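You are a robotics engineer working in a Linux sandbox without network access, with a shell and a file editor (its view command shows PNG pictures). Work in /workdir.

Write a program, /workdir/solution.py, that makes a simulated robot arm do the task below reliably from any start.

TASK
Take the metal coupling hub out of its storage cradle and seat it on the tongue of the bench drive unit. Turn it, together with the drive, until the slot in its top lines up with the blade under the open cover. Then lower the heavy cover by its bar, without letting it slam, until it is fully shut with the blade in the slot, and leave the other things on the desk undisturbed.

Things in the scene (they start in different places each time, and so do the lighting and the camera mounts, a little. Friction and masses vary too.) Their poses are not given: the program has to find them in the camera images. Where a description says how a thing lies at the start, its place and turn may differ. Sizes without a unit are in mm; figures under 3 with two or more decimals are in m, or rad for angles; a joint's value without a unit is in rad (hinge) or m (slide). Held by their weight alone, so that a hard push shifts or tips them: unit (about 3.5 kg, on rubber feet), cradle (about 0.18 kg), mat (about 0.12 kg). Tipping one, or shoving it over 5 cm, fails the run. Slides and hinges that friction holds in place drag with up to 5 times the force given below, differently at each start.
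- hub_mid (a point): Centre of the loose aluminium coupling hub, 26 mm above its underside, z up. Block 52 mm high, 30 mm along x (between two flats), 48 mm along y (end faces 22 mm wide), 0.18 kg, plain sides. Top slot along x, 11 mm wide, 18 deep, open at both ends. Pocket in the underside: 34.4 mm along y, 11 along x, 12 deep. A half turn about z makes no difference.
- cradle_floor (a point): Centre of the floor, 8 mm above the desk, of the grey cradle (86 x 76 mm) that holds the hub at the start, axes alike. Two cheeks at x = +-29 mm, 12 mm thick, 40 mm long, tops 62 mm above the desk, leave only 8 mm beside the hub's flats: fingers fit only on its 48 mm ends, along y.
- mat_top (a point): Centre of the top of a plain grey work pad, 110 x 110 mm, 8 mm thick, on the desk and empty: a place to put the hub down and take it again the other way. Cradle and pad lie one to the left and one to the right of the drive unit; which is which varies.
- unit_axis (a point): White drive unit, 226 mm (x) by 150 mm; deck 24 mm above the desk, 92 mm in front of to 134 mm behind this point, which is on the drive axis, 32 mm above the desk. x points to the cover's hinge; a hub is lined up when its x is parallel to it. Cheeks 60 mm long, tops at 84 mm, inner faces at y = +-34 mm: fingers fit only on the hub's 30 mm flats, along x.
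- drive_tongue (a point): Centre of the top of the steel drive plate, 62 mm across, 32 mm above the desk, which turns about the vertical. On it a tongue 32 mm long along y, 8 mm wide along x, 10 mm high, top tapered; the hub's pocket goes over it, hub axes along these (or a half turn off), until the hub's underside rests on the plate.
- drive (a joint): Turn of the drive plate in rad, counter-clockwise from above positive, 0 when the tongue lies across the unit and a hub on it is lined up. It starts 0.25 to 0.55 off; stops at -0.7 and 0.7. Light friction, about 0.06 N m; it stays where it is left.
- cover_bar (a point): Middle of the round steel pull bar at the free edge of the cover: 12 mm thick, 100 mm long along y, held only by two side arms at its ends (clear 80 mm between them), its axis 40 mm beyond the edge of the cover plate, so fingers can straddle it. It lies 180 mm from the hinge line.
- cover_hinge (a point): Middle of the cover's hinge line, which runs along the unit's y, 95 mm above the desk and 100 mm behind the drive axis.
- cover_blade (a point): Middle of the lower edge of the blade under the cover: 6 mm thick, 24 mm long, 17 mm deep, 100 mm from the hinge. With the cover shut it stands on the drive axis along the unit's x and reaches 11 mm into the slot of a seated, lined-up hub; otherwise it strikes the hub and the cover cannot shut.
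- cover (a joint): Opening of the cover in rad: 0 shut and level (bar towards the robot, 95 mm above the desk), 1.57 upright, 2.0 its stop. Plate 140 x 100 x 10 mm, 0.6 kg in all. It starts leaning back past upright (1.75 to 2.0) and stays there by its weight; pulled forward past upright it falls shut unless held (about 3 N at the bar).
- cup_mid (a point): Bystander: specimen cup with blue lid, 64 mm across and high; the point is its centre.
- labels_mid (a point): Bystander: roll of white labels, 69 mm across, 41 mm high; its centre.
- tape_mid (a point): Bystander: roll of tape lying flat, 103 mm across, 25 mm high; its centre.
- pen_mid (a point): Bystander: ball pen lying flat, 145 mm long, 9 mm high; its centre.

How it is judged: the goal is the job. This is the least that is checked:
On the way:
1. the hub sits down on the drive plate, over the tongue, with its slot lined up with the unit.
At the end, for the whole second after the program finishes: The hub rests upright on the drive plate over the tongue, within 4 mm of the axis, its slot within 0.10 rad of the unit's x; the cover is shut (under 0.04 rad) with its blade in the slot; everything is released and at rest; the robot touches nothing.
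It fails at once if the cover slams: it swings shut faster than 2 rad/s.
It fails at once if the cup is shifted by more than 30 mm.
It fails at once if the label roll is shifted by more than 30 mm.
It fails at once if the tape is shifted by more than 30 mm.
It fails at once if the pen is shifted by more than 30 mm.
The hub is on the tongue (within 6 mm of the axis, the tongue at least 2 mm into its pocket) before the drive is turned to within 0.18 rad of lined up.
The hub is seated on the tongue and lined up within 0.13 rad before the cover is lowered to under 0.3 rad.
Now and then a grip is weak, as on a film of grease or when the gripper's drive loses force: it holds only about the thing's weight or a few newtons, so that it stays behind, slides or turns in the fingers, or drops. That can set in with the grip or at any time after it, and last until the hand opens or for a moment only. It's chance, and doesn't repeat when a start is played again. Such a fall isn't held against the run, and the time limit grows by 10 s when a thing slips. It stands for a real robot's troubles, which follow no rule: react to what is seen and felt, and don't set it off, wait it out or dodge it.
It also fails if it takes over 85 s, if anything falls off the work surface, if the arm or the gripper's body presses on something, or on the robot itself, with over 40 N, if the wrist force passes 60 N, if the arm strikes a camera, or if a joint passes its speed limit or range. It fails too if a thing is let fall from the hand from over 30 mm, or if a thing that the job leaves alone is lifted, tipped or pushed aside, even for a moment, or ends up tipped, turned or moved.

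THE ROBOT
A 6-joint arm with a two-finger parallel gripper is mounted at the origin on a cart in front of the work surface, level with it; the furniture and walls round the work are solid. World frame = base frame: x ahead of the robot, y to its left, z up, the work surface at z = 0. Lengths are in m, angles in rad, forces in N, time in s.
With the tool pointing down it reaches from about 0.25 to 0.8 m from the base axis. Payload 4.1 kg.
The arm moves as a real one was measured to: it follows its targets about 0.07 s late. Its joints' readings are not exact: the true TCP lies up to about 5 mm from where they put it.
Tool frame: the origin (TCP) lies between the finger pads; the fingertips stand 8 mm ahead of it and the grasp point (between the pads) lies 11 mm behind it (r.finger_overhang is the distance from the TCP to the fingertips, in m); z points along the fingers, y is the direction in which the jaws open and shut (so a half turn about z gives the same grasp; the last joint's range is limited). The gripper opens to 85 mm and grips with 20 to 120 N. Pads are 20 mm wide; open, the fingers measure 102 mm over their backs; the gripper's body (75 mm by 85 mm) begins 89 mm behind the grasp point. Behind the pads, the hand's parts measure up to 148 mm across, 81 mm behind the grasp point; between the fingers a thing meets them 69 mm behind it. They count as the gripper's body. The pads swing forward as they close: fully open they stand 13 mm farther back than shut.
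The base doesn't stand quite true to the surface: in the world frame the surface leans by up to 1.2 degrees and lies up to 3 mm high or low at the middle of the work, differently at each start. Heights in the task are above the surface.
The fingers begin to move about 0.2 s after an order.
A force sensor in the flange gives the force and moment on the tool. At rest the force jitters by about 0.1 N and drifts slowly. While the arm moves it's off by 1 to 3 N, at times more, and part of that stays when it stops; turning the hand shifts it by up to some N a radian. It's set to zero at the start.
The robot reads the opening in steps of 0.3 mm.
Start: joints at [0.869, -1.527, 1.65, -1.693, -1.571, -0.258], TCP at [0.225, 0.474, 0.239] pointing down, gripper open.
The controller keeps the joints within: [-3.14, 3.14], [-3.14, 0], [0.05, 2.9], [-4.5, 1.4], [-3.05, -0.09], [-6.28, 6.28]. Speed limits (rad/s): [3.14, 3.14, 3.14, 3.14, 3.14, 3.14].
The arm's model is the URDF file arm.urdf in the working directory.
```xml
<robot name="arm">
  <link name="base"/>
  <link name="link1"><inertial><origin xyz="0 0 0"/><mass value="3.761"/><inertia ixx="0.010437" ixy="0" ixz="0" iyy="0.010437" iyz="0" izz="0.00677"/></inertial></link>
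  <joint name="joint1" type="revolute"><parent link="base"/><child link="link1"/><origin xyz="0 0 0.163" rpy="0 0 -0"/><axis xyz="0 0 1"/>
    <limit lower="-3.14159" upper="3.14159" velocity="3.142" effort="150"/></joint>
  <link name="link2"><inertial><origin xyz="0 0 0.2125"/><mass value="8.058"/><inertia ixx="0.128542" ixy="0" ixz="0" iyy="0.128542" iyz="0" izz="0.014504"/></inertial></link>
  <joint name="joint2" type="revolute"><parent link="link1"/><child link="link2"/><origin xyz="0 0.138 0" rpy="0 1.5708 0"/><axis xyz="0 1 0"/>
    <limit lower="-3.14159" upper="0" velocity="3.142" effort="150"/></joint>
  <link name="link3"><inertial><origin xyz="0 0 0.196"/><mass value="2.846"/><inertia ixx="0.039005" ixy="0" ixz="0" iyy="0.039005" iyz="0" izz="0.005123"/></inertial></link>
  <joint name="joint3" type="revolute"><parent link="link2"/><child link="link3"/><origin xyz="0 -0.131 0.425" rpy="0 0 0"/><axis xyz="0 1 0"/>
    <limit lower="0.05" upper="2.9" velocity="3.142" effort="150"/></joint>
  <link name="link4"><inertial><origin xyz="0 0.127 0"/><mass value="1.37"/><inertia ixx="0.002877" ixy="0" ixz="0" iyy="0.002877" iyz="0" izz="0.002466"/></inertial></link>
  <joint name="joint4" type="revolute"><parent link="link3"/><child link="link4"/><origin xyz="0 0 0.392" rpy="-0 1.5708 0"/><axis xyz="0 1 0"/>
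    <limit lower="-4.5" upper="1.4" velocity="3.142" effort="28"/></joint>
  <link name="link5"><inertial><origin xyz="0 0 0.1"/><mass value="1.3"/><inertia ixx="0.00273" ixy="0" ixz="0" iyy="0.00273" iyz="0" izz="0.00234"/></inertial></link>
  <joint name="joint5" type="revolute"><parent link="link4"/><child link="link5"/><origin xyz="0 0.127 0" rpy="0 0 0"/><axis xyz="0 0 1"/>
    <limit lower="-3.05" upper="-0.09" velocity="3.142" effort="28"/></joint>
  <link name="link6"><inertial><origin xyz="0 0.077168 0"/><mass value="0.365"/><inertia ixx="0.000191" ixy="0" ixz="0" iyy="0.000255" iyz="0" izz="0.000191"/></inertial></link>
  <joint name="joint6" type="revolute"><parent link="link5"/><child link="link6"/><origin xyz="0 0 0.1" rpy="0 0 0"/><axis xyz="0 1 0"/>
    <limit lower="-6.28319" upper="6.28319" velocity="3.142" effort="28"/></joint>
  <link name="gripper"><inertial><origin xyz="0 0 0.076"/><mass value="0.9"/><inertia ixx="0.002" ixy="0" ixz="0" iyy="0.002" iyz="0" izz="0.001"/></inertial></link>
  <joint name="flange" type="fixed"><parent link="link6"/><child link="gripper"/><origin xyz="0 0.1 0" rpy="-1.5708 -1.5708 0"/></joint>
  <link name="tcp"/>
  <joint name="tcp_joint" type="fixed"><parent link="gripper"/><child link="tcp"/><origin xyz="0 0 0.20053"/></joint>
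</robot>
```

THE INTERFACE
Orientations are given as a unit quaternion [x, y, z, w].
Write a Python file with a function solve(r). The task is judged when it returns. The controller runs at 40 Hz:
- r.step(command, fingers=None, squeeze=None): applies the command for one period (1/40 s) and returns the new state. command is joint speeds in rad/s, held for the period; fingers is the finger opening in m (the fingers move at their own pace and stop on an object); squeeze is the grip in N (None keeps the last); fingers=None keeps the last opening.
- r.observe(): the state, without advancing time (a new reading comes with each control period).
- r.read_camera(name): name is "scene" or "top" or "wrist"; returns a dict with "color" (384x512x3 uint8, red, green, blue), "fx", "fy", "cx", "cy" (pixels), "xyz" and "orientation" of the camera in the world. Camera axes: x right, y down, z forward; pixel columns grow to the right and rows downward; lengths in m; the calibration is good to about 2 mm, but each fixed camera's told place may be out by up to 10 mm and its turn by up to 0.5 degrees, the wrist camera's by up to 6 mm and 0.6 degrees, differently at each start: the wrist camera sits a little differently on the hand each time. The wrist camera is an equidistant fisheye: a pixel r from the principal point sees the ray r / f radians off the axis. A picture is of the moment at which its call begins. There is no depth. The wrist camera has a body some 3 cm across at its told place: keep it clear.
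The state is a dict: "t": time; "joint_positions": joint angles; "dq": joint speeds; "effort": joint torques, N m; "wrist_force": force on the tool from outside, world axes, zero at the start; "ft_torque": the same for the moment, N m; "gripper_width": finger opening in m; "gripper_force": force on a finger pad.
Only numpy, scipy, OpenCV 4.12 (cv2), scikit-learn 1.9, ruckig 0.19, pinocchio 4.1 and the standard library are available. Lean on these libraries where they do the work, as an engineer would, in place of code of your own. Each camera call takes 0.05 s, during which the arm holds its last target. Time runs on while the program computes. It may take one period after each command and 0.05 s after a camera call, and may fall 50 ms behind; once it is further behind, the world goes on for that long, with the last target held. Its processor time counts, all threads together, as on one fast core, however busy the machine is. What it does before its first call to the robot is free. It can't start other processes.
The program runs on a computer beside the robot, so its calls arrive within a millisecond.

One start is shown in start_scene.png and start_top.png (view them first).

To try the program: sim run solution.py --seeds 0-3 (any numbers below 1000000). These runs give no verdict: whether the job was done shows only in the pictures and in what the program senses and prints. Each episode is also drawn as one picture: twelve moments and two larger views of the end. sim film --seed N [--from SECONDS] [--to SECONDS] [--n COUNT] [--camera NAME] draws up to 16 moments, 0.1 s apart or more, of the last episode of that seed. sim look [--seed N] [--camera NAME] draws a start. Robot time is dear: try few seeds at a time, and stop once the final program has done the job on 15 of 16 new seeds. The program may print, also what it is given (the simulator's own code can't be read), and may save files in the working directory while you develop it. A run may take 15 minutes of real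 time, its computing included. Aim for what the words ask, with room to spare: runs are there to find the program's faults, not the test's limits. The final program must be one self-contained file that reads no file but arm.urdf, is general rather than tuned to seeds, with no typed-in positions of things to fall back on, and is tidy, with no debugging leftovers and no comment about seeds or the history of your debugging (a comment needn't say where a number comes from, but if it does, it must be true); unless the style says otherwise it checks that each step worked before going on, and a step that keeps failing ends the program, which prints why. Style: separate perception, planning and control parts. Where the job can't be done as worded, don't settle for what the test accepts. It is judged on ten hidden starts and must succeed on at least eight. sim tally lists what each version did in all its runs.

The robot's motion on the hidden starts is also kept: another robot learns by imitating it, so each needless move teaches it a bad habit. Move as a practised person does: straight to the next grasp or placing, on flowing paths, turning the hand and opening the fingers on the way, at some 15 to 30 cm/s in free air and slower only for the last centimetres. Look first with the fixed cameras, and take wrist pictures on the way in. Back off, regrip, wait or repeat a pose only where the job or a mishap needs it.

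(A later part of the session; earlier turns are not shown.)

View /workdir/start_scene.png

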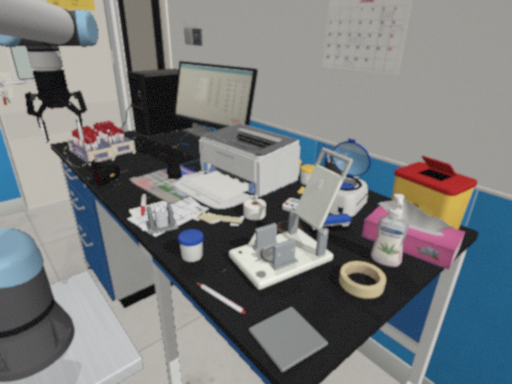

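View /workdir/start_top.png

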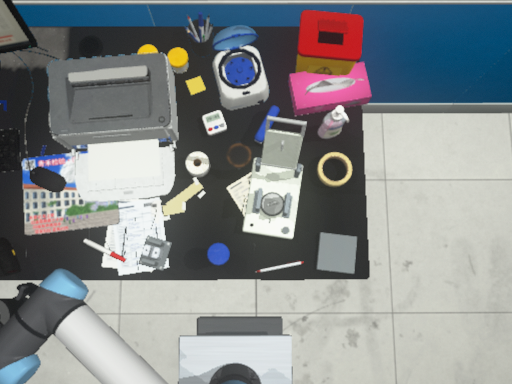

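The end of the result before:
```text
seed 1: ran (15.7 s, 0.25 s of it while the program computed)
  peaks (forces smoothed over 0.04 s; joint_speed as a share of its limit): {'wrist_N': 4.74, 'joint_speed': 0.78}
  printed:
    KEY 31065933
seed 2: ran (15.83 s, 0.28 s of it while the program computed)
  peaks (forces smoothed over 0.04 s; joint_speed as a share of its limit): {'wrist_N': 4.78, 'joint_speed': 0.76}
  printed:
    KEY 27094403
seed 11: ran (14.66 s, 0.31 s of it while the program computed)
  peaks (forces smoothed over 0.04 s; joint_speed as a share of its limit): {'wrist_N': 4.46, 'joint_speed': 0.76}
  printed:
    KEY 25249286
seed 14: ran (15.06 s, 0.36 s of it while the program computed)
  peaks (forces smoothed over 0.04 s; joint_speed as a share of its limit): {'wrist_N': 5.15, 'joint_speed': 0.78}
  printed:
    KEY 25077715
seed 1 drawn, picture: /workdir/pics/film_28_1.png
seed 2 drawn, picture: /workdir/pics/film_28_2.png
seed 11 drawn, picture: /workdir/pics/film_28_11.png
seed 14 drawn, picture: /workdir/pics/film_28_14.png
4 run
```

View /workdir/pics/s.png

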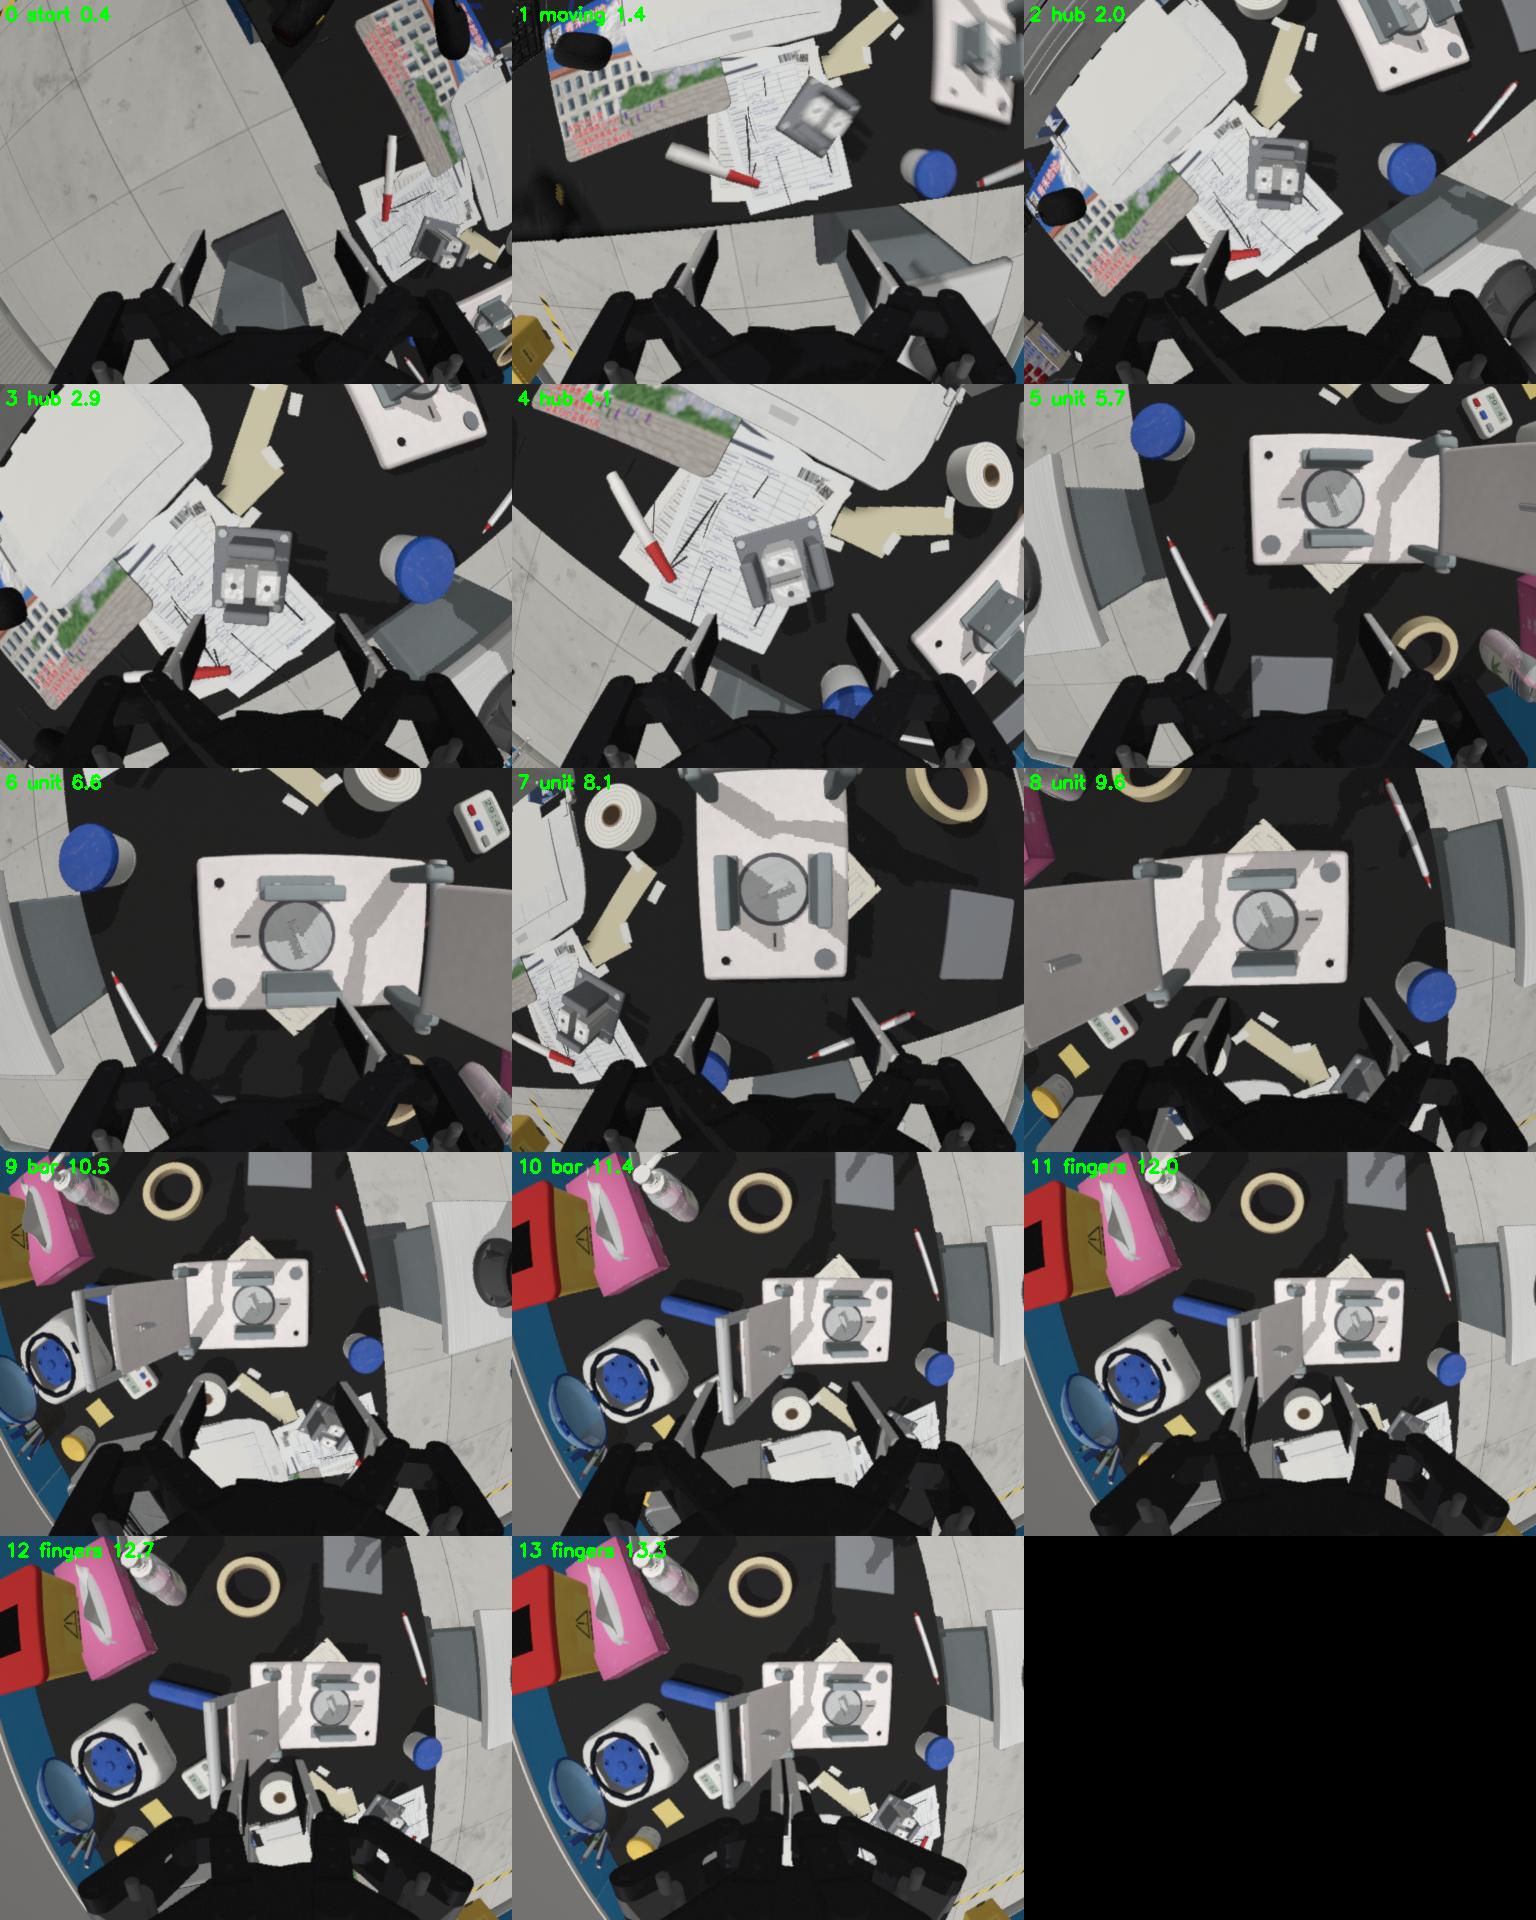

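```bash
cd /workdir; cat > dev/z.py <<'E'
import pickle,cv2,numpy as np,sys
from scipy.spatial.transform import Rotation as Ro
def proj(c,P):
    p=(P-c['xyz'])@Ro.from_quat(c['orientation']).as_matrix();r=np.hypot(p[0],p[1]);k=np.arctan2(r,p[2])/r*c['fx'];return p[0]*k+c['cx'],p[1]*k+c['cy']
rows=[]
for s in (1,2,11,14):
    L=pickle.load(open(f'data/survey_{s}.pkl','rb'));row=[]
    for i in (3,5,6,7):
        n,c,st=L['pics'][i];o=L['coarse'][n];u,v=proj(c,np.array([o[0],o[1],.04]))
        row.append(cv2.resize(cv2.getRectSubPix(c['color'][...,::-1].copy(),(120,120),(int(u)+.5,int(v)+.5)),None,fx=3.75,fy=3.75,interpolation=cv2.INTER_CUBIC))
    rows.append(np.hstack(row))
cv2.imwrite('pics/s.png',np.vstack(rows))
np.set_printoptions(precision=4,suppress=True,linewidth=200)
for q,st in L['trace'][25:70:2]: print(st['t'],q-st['joint_positions'],st['dq'][0].round(2),st['wrist_force'].round(1))
for q,st in L['trace'][-74::2]: print(st['t'],st['gripper_width'],st['gripper_force'],st['wrist_force'].round(1),st['ft_torque'])
E
python3 dev/z.py
```

View /workdir/pics/s.png

View /workdir/pics/film_28_2.png

```text
1.1083 [-0.0596 -0.0075  0.0156 -0.0079 -0.0001  0.0326] -0.95 [-0.5  1.   1.1]
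1.1583 [-0.0606 -0.0042  0.0127 -0.0082 -0.      0.0335] -0.97 [-1.2 -1.4 -0.1]
1.2083 [-0.0601 -0.0008  0.0094 -0.0084 -0.      0.0341] -0.98 [-0.7 -0.5 -1.4]
1.2583 [-0.0581  0.0026  0.006  -0.0084  0.      0.0342] -0.96 [-1.3  1.6 -1.7]
1.3083 [-0.0547  0.0056  0.0028 -0.0082  0.      0.0337] -0.91 [ 0.6 -0.3 -1.3]
1.3583 [-0.0502  0.0079  0.     -0.0078  0.0001  0.0326] -0.85 [-0.3  0.2 -0.2]
1.4583 [-0.0317  0.007  -0.0022 -0.0054  0.0001  0.0232] -0.4 [-2.4  2.5  0.8]
1.5083 [-0.0364  0.0099 -0.0038 -0.0059 -0.0002  0.0264] -0.58 [0.2 0.4 0.2]
1.5583 [-0.0324  0.0101 -0.0046 -0.0053 -0.      0.0245] -0.56 [ 0.7 -0.3 -0.7]
1.6083 [-0.0263  0.0091 -0.0048 -0.0043  0.0001  0.0209] -0.47 [ 0.8 -0.4 -0.6]
1.6583 [-0.0199  0.0075 -0.0043 -0.0033  0.0001  0.0167] -0.37 [ 0.7 -0.2 -1.6]
1.7083 [-0.014   0.0056 -0.0034 -0.0024  0.0001  0.0124] -0.28 [-0.  -0.2 -0.2]
1.7583 [-0.0088  0.0036 -0.0024 -0.0015  0.0001  0.0082] -0.19 [ 0.8  0.2 -0.3]
1.8083 [-0.0045  0.002  -0.0013 -0.0008  0.0001  0.0046] -0.11 [ 1.1 -0.5 -0.4]
1.8583 [-0.0015  0.0006 -0.0005 -0.0003  0.0001  0.0019] -0.05 [-0.5 -0.1 -0.4]
1.9083 [-0.0001 -0.     -0.0001 -0.0001  0.      0.0005] -0.01 [-0.1  0.1 -0.3]
1.9583 [ 0.0002 -0.0001 -0.     -0.      0.      0.0001] -0.0 [-0.5  0.2 -0.6]
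2.0083 [ 0.0002 -0.0001  0.     -0.      0.      0.    ] 0.0 [-0.6  0.4 -0.5]
2.1083 [ 0.      0.      0.0001 -0.0001  0.     -0.    ] 0.0 [-0.4  1.  -0.2]
2.1583 [ 0.      0.0005  0.0018 -0.0021 -0.     -0.    ] 0.0 [-0.4  0.6  0. ]
2.2083 [-0.      0.0017  0.0061 -0.0074 -0.     -0.    ] 0.0 [-0.4  1.   0.8]
2.2583 [-0.      0.0036  0.012  -0.0147 -0.     -0.    ] -0.0 [-1.1  0.7  1.5]
2.3083 [-0.      0.0058  0.0182 -0.0228 -0.     -0.    ] 0.0 [-0.   0.8  2. ]
11.7333 0.08553999999999999 0.0 [-0.   0.8 -0.2] [-0.0242  0.0027  0.008 ]
11.8333 0.08553999999999999 0.0 [-0.2  0.8 -0.6] [-0.0355  0.0042  0.0149]
11.8833 0.08553999999999999 0.0 [-0.   1.  -0.9] [-0.0243 -0.0011  0.0151]
11.9333 0.08553999999999999 0.0 [-0.1  1.1 -0.7] [-0.0261  0.0036  0.0139]
11.9833 0.08553999999999999 0.0 [-0.2  0.8 -0.7] [-0.0294  0.0008  0.0196]
12.0333 0.082908 0.0 [-0.1  0.9 -0.8] [-0.0299 -0.0094  0.0221]
12.0833 0.07566999999999999 0.0 [-0.1  0.7 -0.9] [-0.0308 -0.0086  0.0131]
12.1333 0.068103 0.0 [-0.1  0.8 -1. ] [-0.0322 -0.0033  0.0259]
12.1833 0.060864999999999995 0.0 [-0.1  1.  -0.7] [-0.0311 -0.0029  0.0119]
12.2333 0.053298 0.0 [ 0.1  1.1 -0.7] [-0.0241  0.0057  0.0212]
12.2833 0.050008 0.0 [-0.   1.  -0.5] [-0.0286  0.002   0.0211]
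12.3333 0.050008 0.0 [ 0.   1.  -0.5] [-0.0221 -0.0035  0.0186]
12.3833 0.050008 0.0 [-0.1  1.2 -0.4] [-0.0282 -0.0013  0.021 ]
12.4833 0.050008 0.0 [-0.1  0.9 -0.5] [-0.0278 -0.0049  0.0121]
12.5333 0.050008 0.0 [-0.1  0.9 -0.5] [-0.031  -0.0065  0.0131]
12.5833 0.050008 0.0 [-0.   1.  -0.6] [-0.0305 -0.002   0.0179]
12.6333 0.050008 0.0 [-0.2  0.8 -0.6] [-0.0347  0.0023  0.012 ]
12.6833 0.047705 0.0 [ 0.1  0.8 -0.7] [-0.0262 -0.0004  0.0212]
12.7333 0.040466999999999996 0.0 [-0.1  0.9 -0.6] [-0.0275 -0.0029  0.0156]
12.7833 0.0329 0.0 [ 0.2  1.1 -0.5] [-0.0256 -0.0009  0.0177]
12.8333 0.029938999999999997 0.0 [-0.   1.  -0.5] [-0.0242 -0.0016  0.0172]
12.8833 0.029938999999999997 0.0 [ 0.   0.9 -0.7] [-0.0251 -0.0013  0.0244]
12.9333 0.029938999999999997 0.0 [ 0.   0.9 -0.5] [-0.0219  0.0085  0.0172]
12.9833 0.029938999999999997 0.0 [-0.   1.1 -0.3] [-0.0259 -0.0022  0.0241]
13.0333 0.029938999999999997 0.0 [-0.   0.9 -0.4] [-0.0249 -0.0009  0.0109]
13.1333 0.029938999999999997 0.0 [ 0.   0.9 -0.6] [-0.0306  0.004   0.0221]
13.1833 0.029938999999999997 0.0 [ 0.1  1.1 -0.5] [-0.0298  0.0107  0.016 ]
13.2333 0.029938999999999997 0.0 [-0.2  0.8 -0.6] [-0.0268 -0.0026  0.0141]
13.2833 0.029938999999999997 0.0 [-0.1  0.8 -0.3] [-0.027   0.0012  0.0172]
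13.3333 0.027635999999999997 0.0 [ 0.   1.  -0.7] [-0.0292 -0.0019  0.0154]
13.3833 0.020398 0.0 [-0.1  1.3 -0.3] [-0.028  -0.007   0.0228]
13.4333 0.012830999999999999 0.0 [-0.2  1.1 -0.6] [-0.0243 -0.0046  0.0194]
13.4833 0.005264 0.0 [-0.2  1.1 -0.7] [-0.0304 -0.0027  0.0205]
13.5333 0.000329 0.0 [-0.   1.  -0.4] [-0.0239  0.0012  0.0214]
13.5833 0.0 0.0 [-0.2  1.1 -0.3] [-0.0266  0.0017  0.02  ]
13.6333 0.0 0.0 [-0.1  1.  -0.3] [-0.0279 -0.0055  0.0152]
13.6833 0.0 0.0 [-0.1  1.1 -0.6] [-0.0271 -0.0007  0.0163]
```

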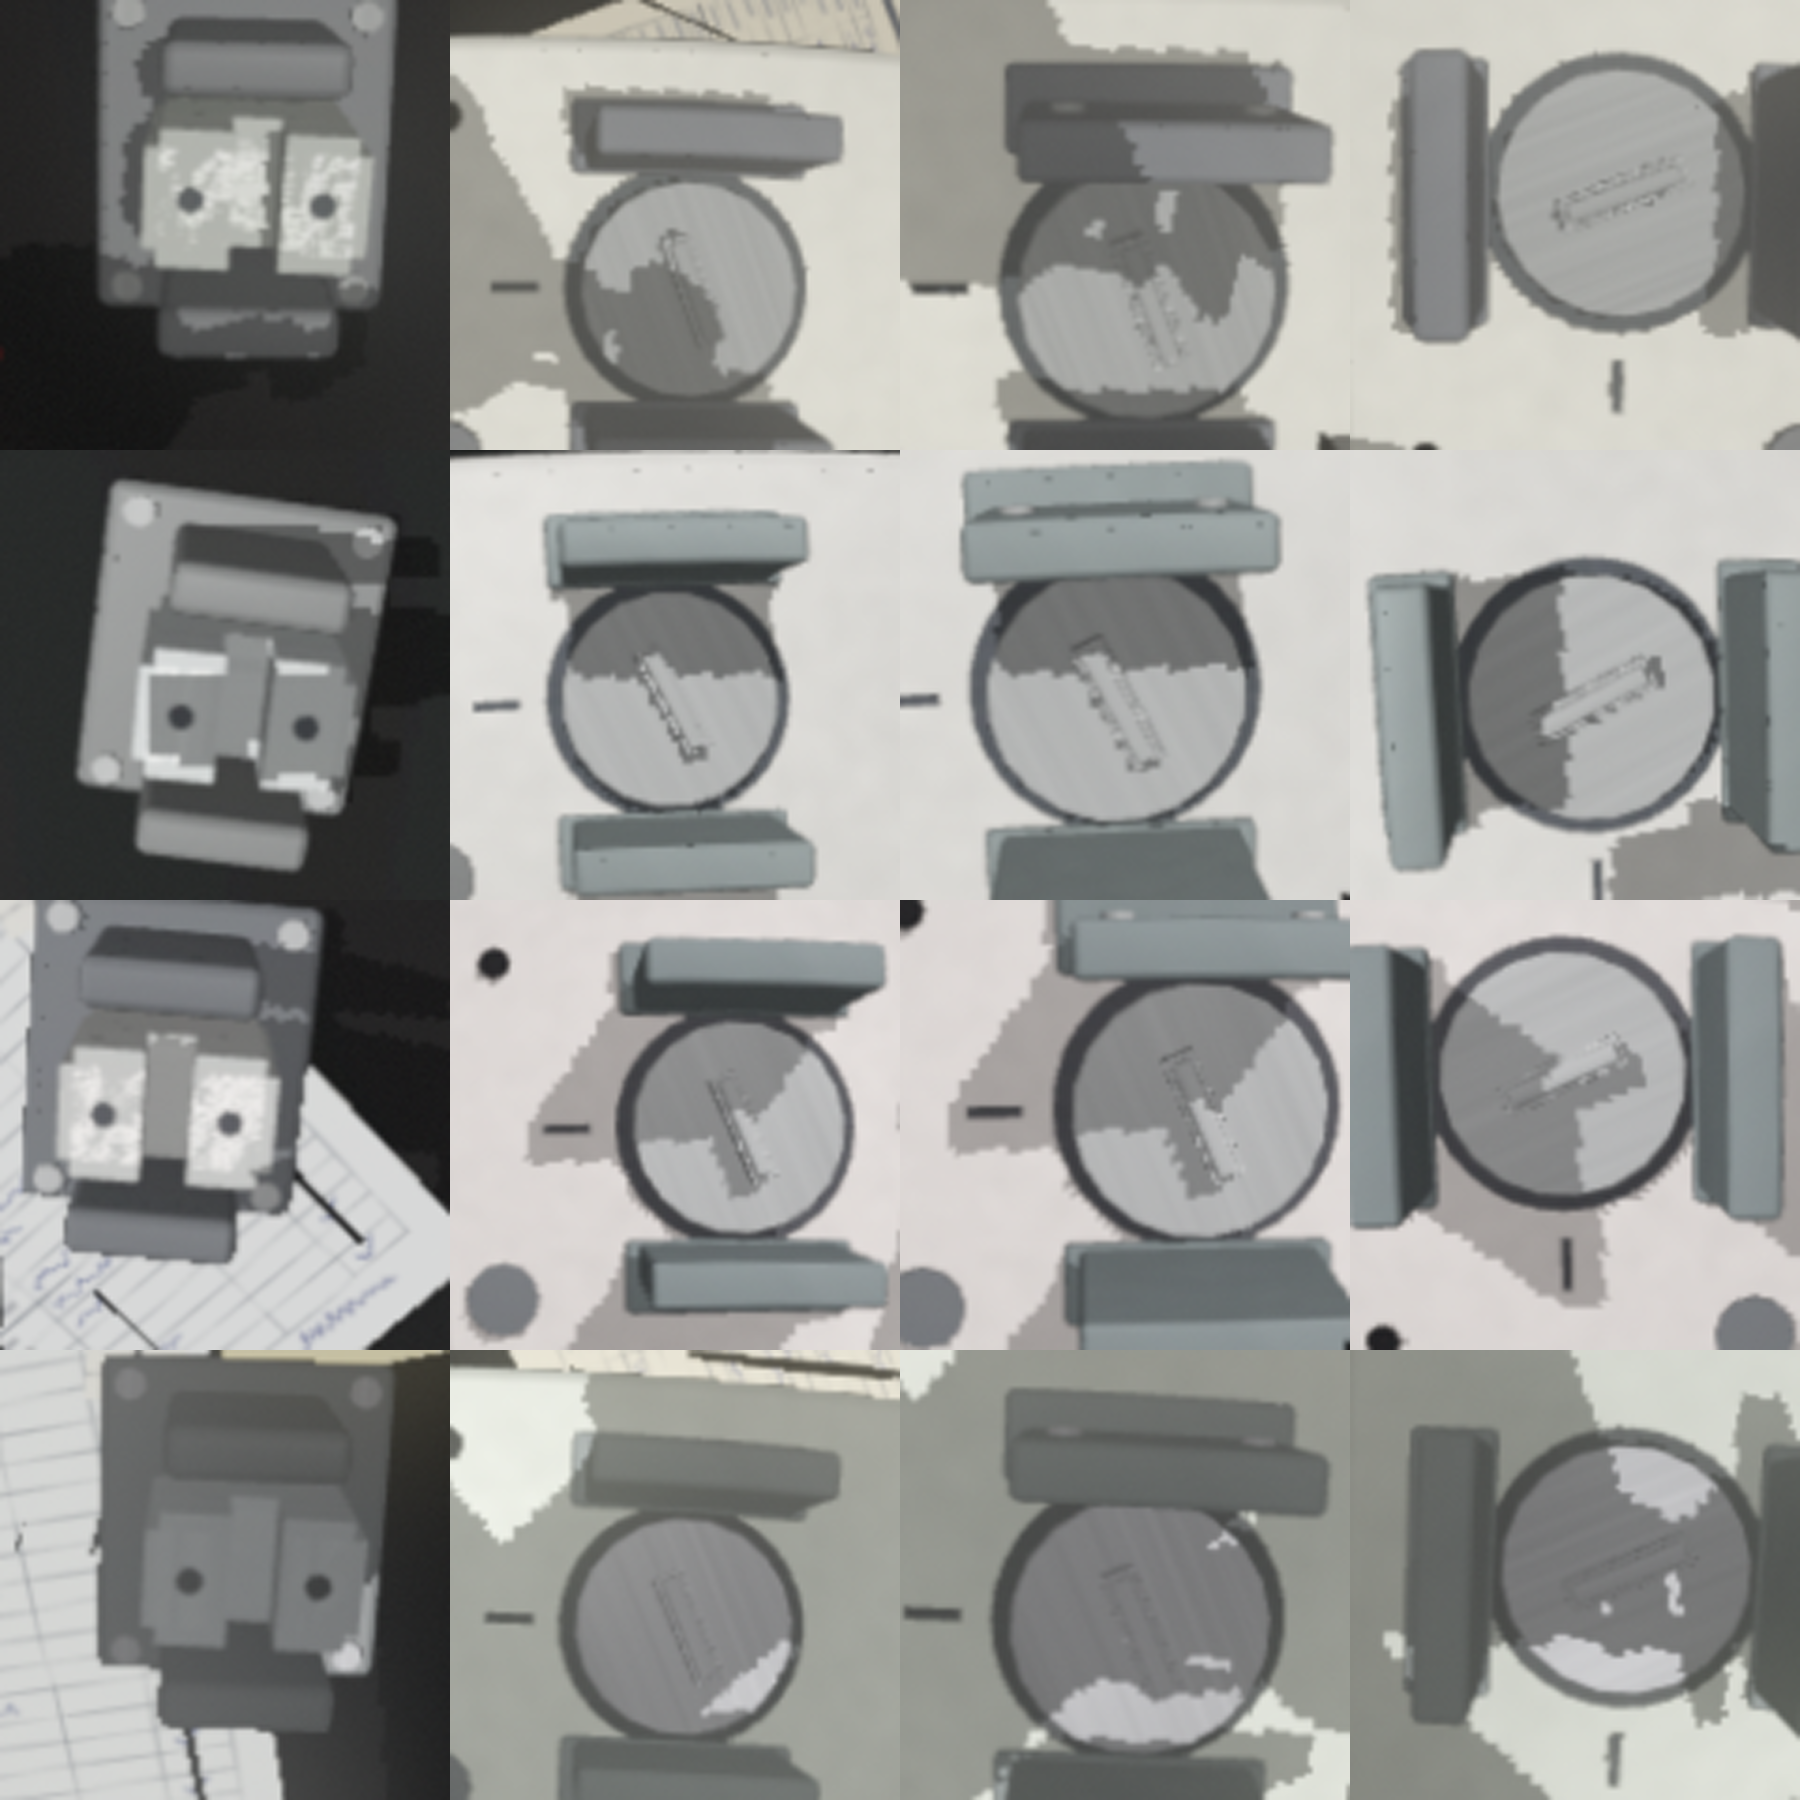

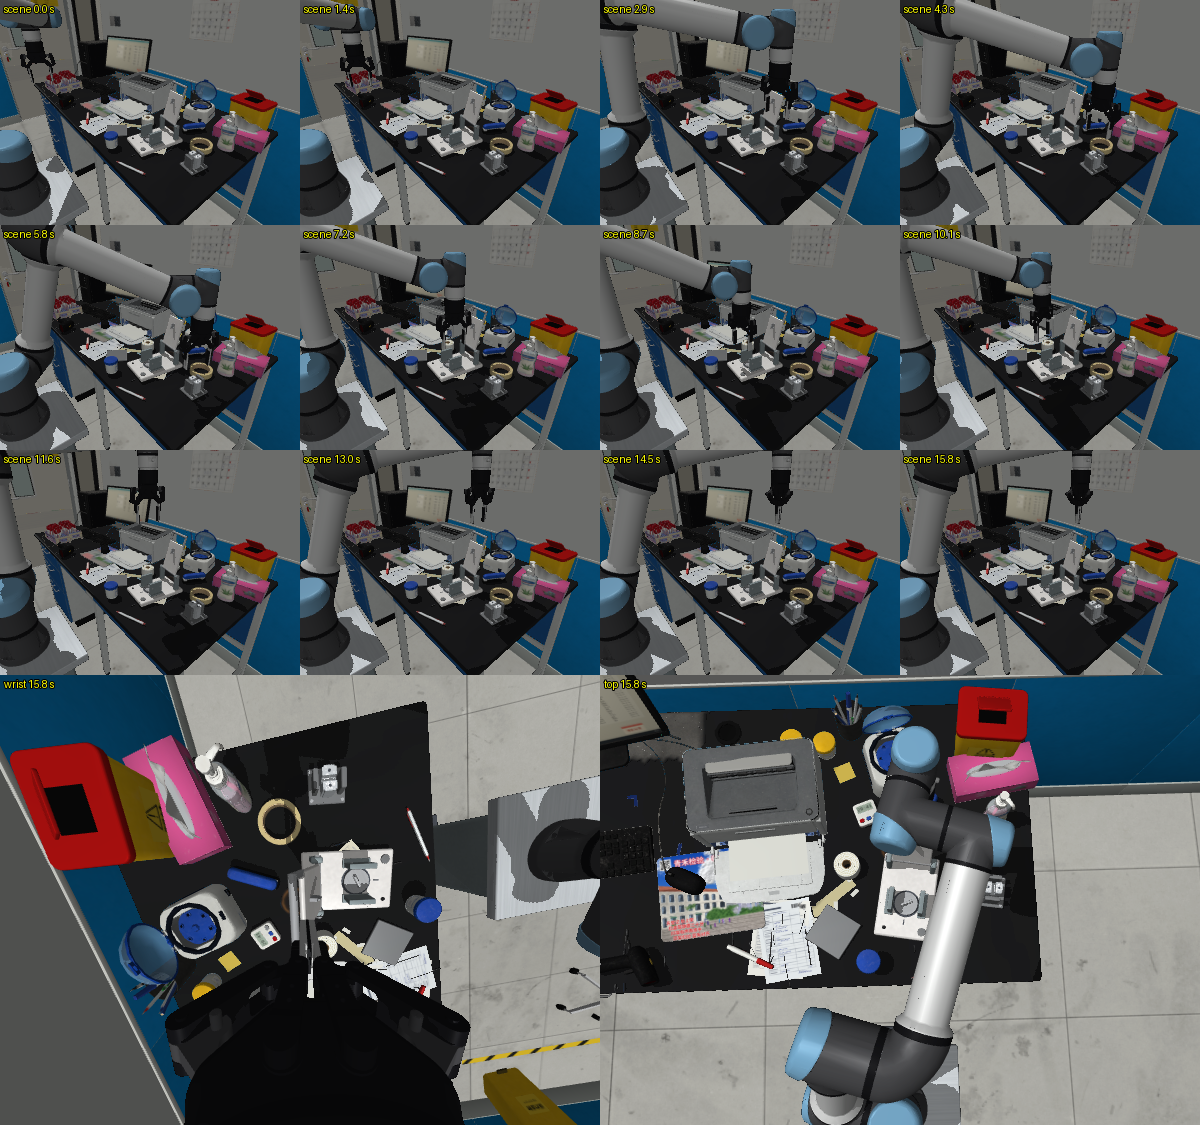

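```bash
cd /workdir; cat > dev/cal.py <<'E'
import pickle,cv2,numpy as np,pinocchio as pin
from scipy.spatial.transform import Rotation as Ro
from scipy.optimize import least_squares
np.set_printoptions(precision=2,suppress=True,linewidth=200)
m=pin.buildModelFromUrdf('arm.urdf');D=m.createData();F=m.getFrameId('tcp')
def fk(q):
    pin.framesForwardKinematics(m,D,q);return D.oMf[F].copy()
def cam(c): return pin.SE3(Ro.from_quat(c['orientation']).as_matrix(),c['xyz'])
def proj(c,T,P):
    p=P@T.rotation.T+T.translation;r=np.hypot(p[...,0],p[...,1]);k=np.arctan2(r,p[...,2])/r*c['fx'];return np.stack([p[...,0]*k+c['cx'],p[...,1]*k+c['cy']],-1)
def line(a,b,n=10):
    a,b=np.array(a,float),np.array(b,float);s=np.linspace(.15,.85,n)[:,None];return np.hstack([(a+s*(b-a))/1000,np.tile((b-a)/np.linalg.norm(b-a),(n,1))])
def circ(x,y,z,r,n=24,sg=1,ang=None):
    a=np.arange(n)*2*np.pi/n if ang is None else ang;return np.c_[(x+r*np.cos(a))/1000,(y+r*np.sin(a))/1000,a*0+z/1000,-sg*np.sin(a),sg*np.cos(a),a*0]
def meas(c,T,E,reach):
    g=c['color'].astype('f4').mean(2)
    uv=proj(c,T,E[:,:3]);t=proj(c,T,E[:,:3]+1e-4*E[:,3:])-uv;t/=np.linalg.norm(t,axis=1)[:,None];n=np.c_[t[:,1],-t[:,0]] # bright on the left
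    s=np.arange(-reach-1,reach+1.01,.25);pts=(uv[:,None]+s[None,:,None]*n[:,None]).astype('f4')
    p=cv2.remap(g,pts[...,0],pts[...,1],cv2.INTER_CUBIC);d=p[:,6:]-p[:,:-6];s=s[3:-3]
    k=d[:,1:-1].argmax(1)+1;i=np.arange(len(k));a,b,cc=d[i,k-1],d[i,k],d[i,k+1]
    ok=(b>6)&(b>=a)&(b>=cc)&(uv.min(1)>3)&(uv[:,0]<508)
    return uv+n*(s[k]+.125*np.clip((a-cc)/np.minimum(a-2*b+cc,-1e-6),-1,1))[:,None],n,ok
def ex(v): return pin.SE3(pin.exp3(np.array(v[3:])/1000),np.array(v[:3])/1000)
def draw(c,T,E,box,sc):
    im=cv2.resize(c['color'][box[1]:box[3],box[0]:box[2],::-1],None,fx=sc,fy=sc,interpolation=cv2.INTER_CUBIC)
    for u in proj(c,T,E[:,:3]): cv2.circle(im,tuple(np.round((u-box[:2]+.5)*sc-.5).astype(int).tolist()),1,(0,0,255),-1)
    return im
if __name__=='__main__':
  ims=[]
  for s in (2,11):
    L=pickle.load(open(f'data/survey_{s}.pkl','rb'))
    for i,z,half in((5,.024,.14),(3,.06,.056)):
        n,c,st=L['pics'][i];o=L['coarse'][n];a=np.linspace(-half,half,701);X,Y=np.meshgrid(a,-a)
        uv=proj(c,cam(c).inverse()*ex([o[0]*1e3,o[1]*1e3,0,0,0,o[2]*1e3]),np.stack([X,Y,X*0+z],-1)).astype('f4')
        ims.append(cv2.remap(c['color'][...,::-1].copy(),uv[...,0],uv[...,1],cv2.INTER_CUBIC))
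  c=L['pics'][0][1];w=cv2.resize((255*(c['color'][215:325,130:410,::-1]/255)**.5).astype('u1'),None,fx=5,fy=5,interpolation=cv2.INTER_CUBIC)
  cv2.imwrite('pics/s.png',np.vstack([np.hstack(ims[:2]),np.hstack(ims[2:]),w]))
E
python3 dev/cal.py
```

View /workdir/pics/s.png

```text
Traceback (most recent call last):
  File "/workdir/dev/cal.py", line 37, in <module>
    cv2.imwrite('pics/s.png',np.vstack([np.hstack(ims[:2]),np.hstack(ims[2:]),w]))
                             ~~~~~~~~~^^^^^^^^^^^^^^^^^^^^^^^^^^^^^^^^^^^^^^^^^^^
ValueError: all the input array dimensions except for the concatenation axis must match exactly, but along dimension 1, the array at index 0 has size 1402 and the array at index 2 has size 1400
```

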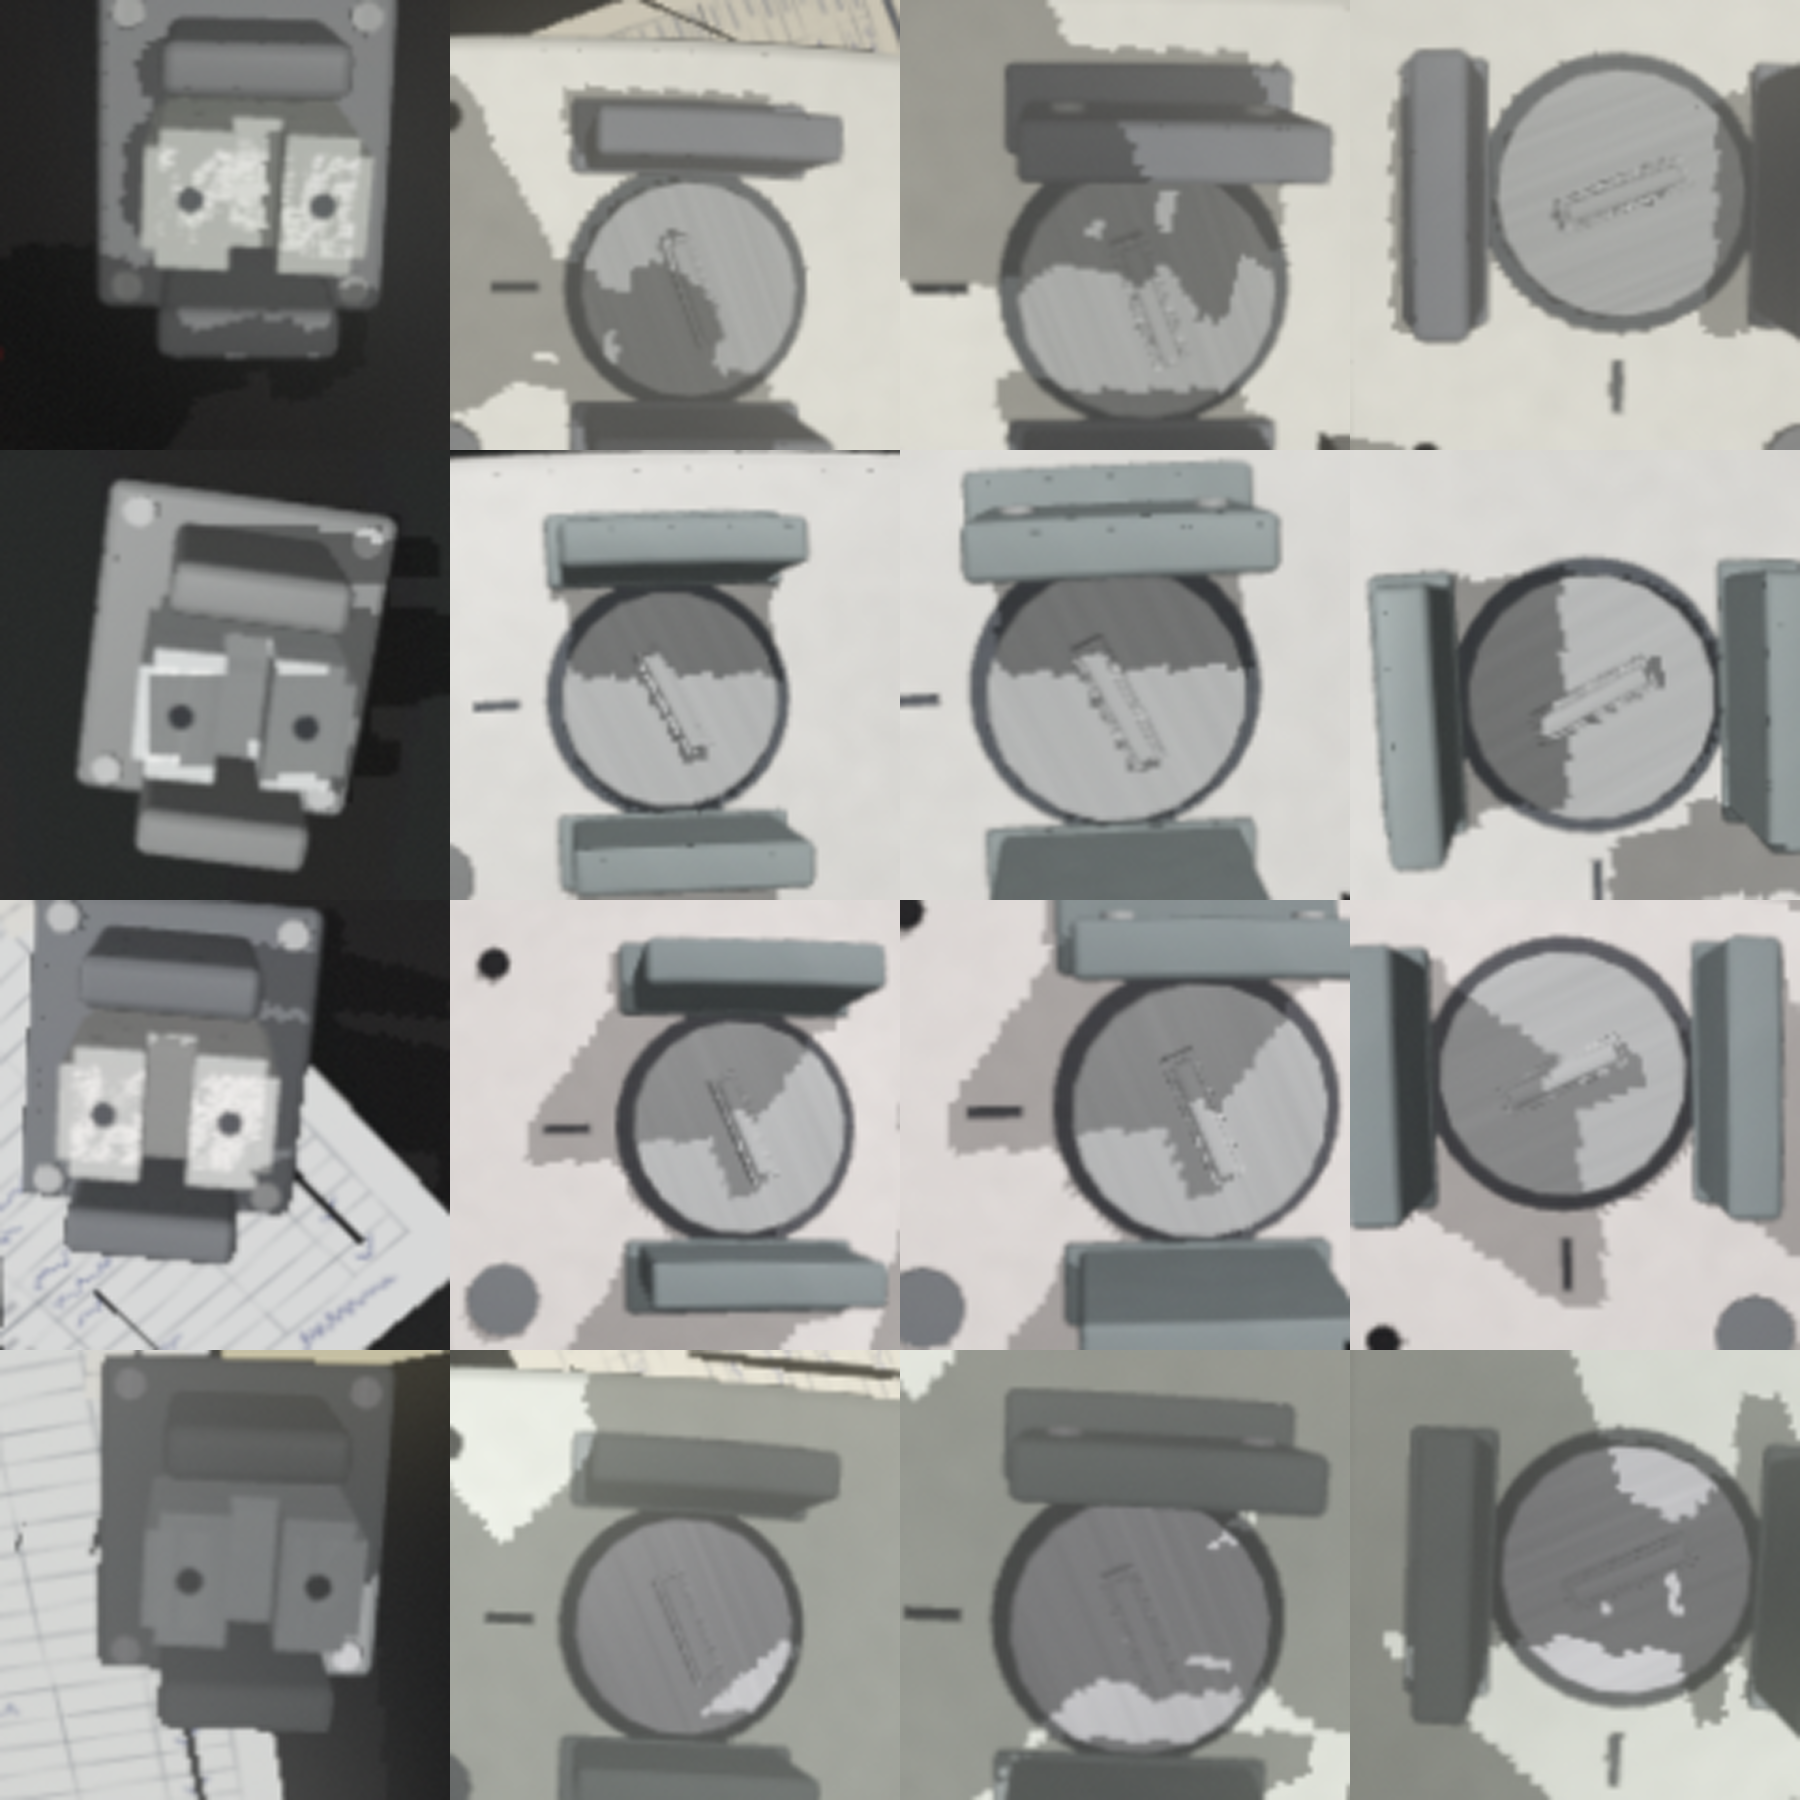

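```bash
cd /workdir; sed -i 's/half,701/half,700/' dev/cal.py; python3 dev/cal.py
```

View /workdir/pics/s.png

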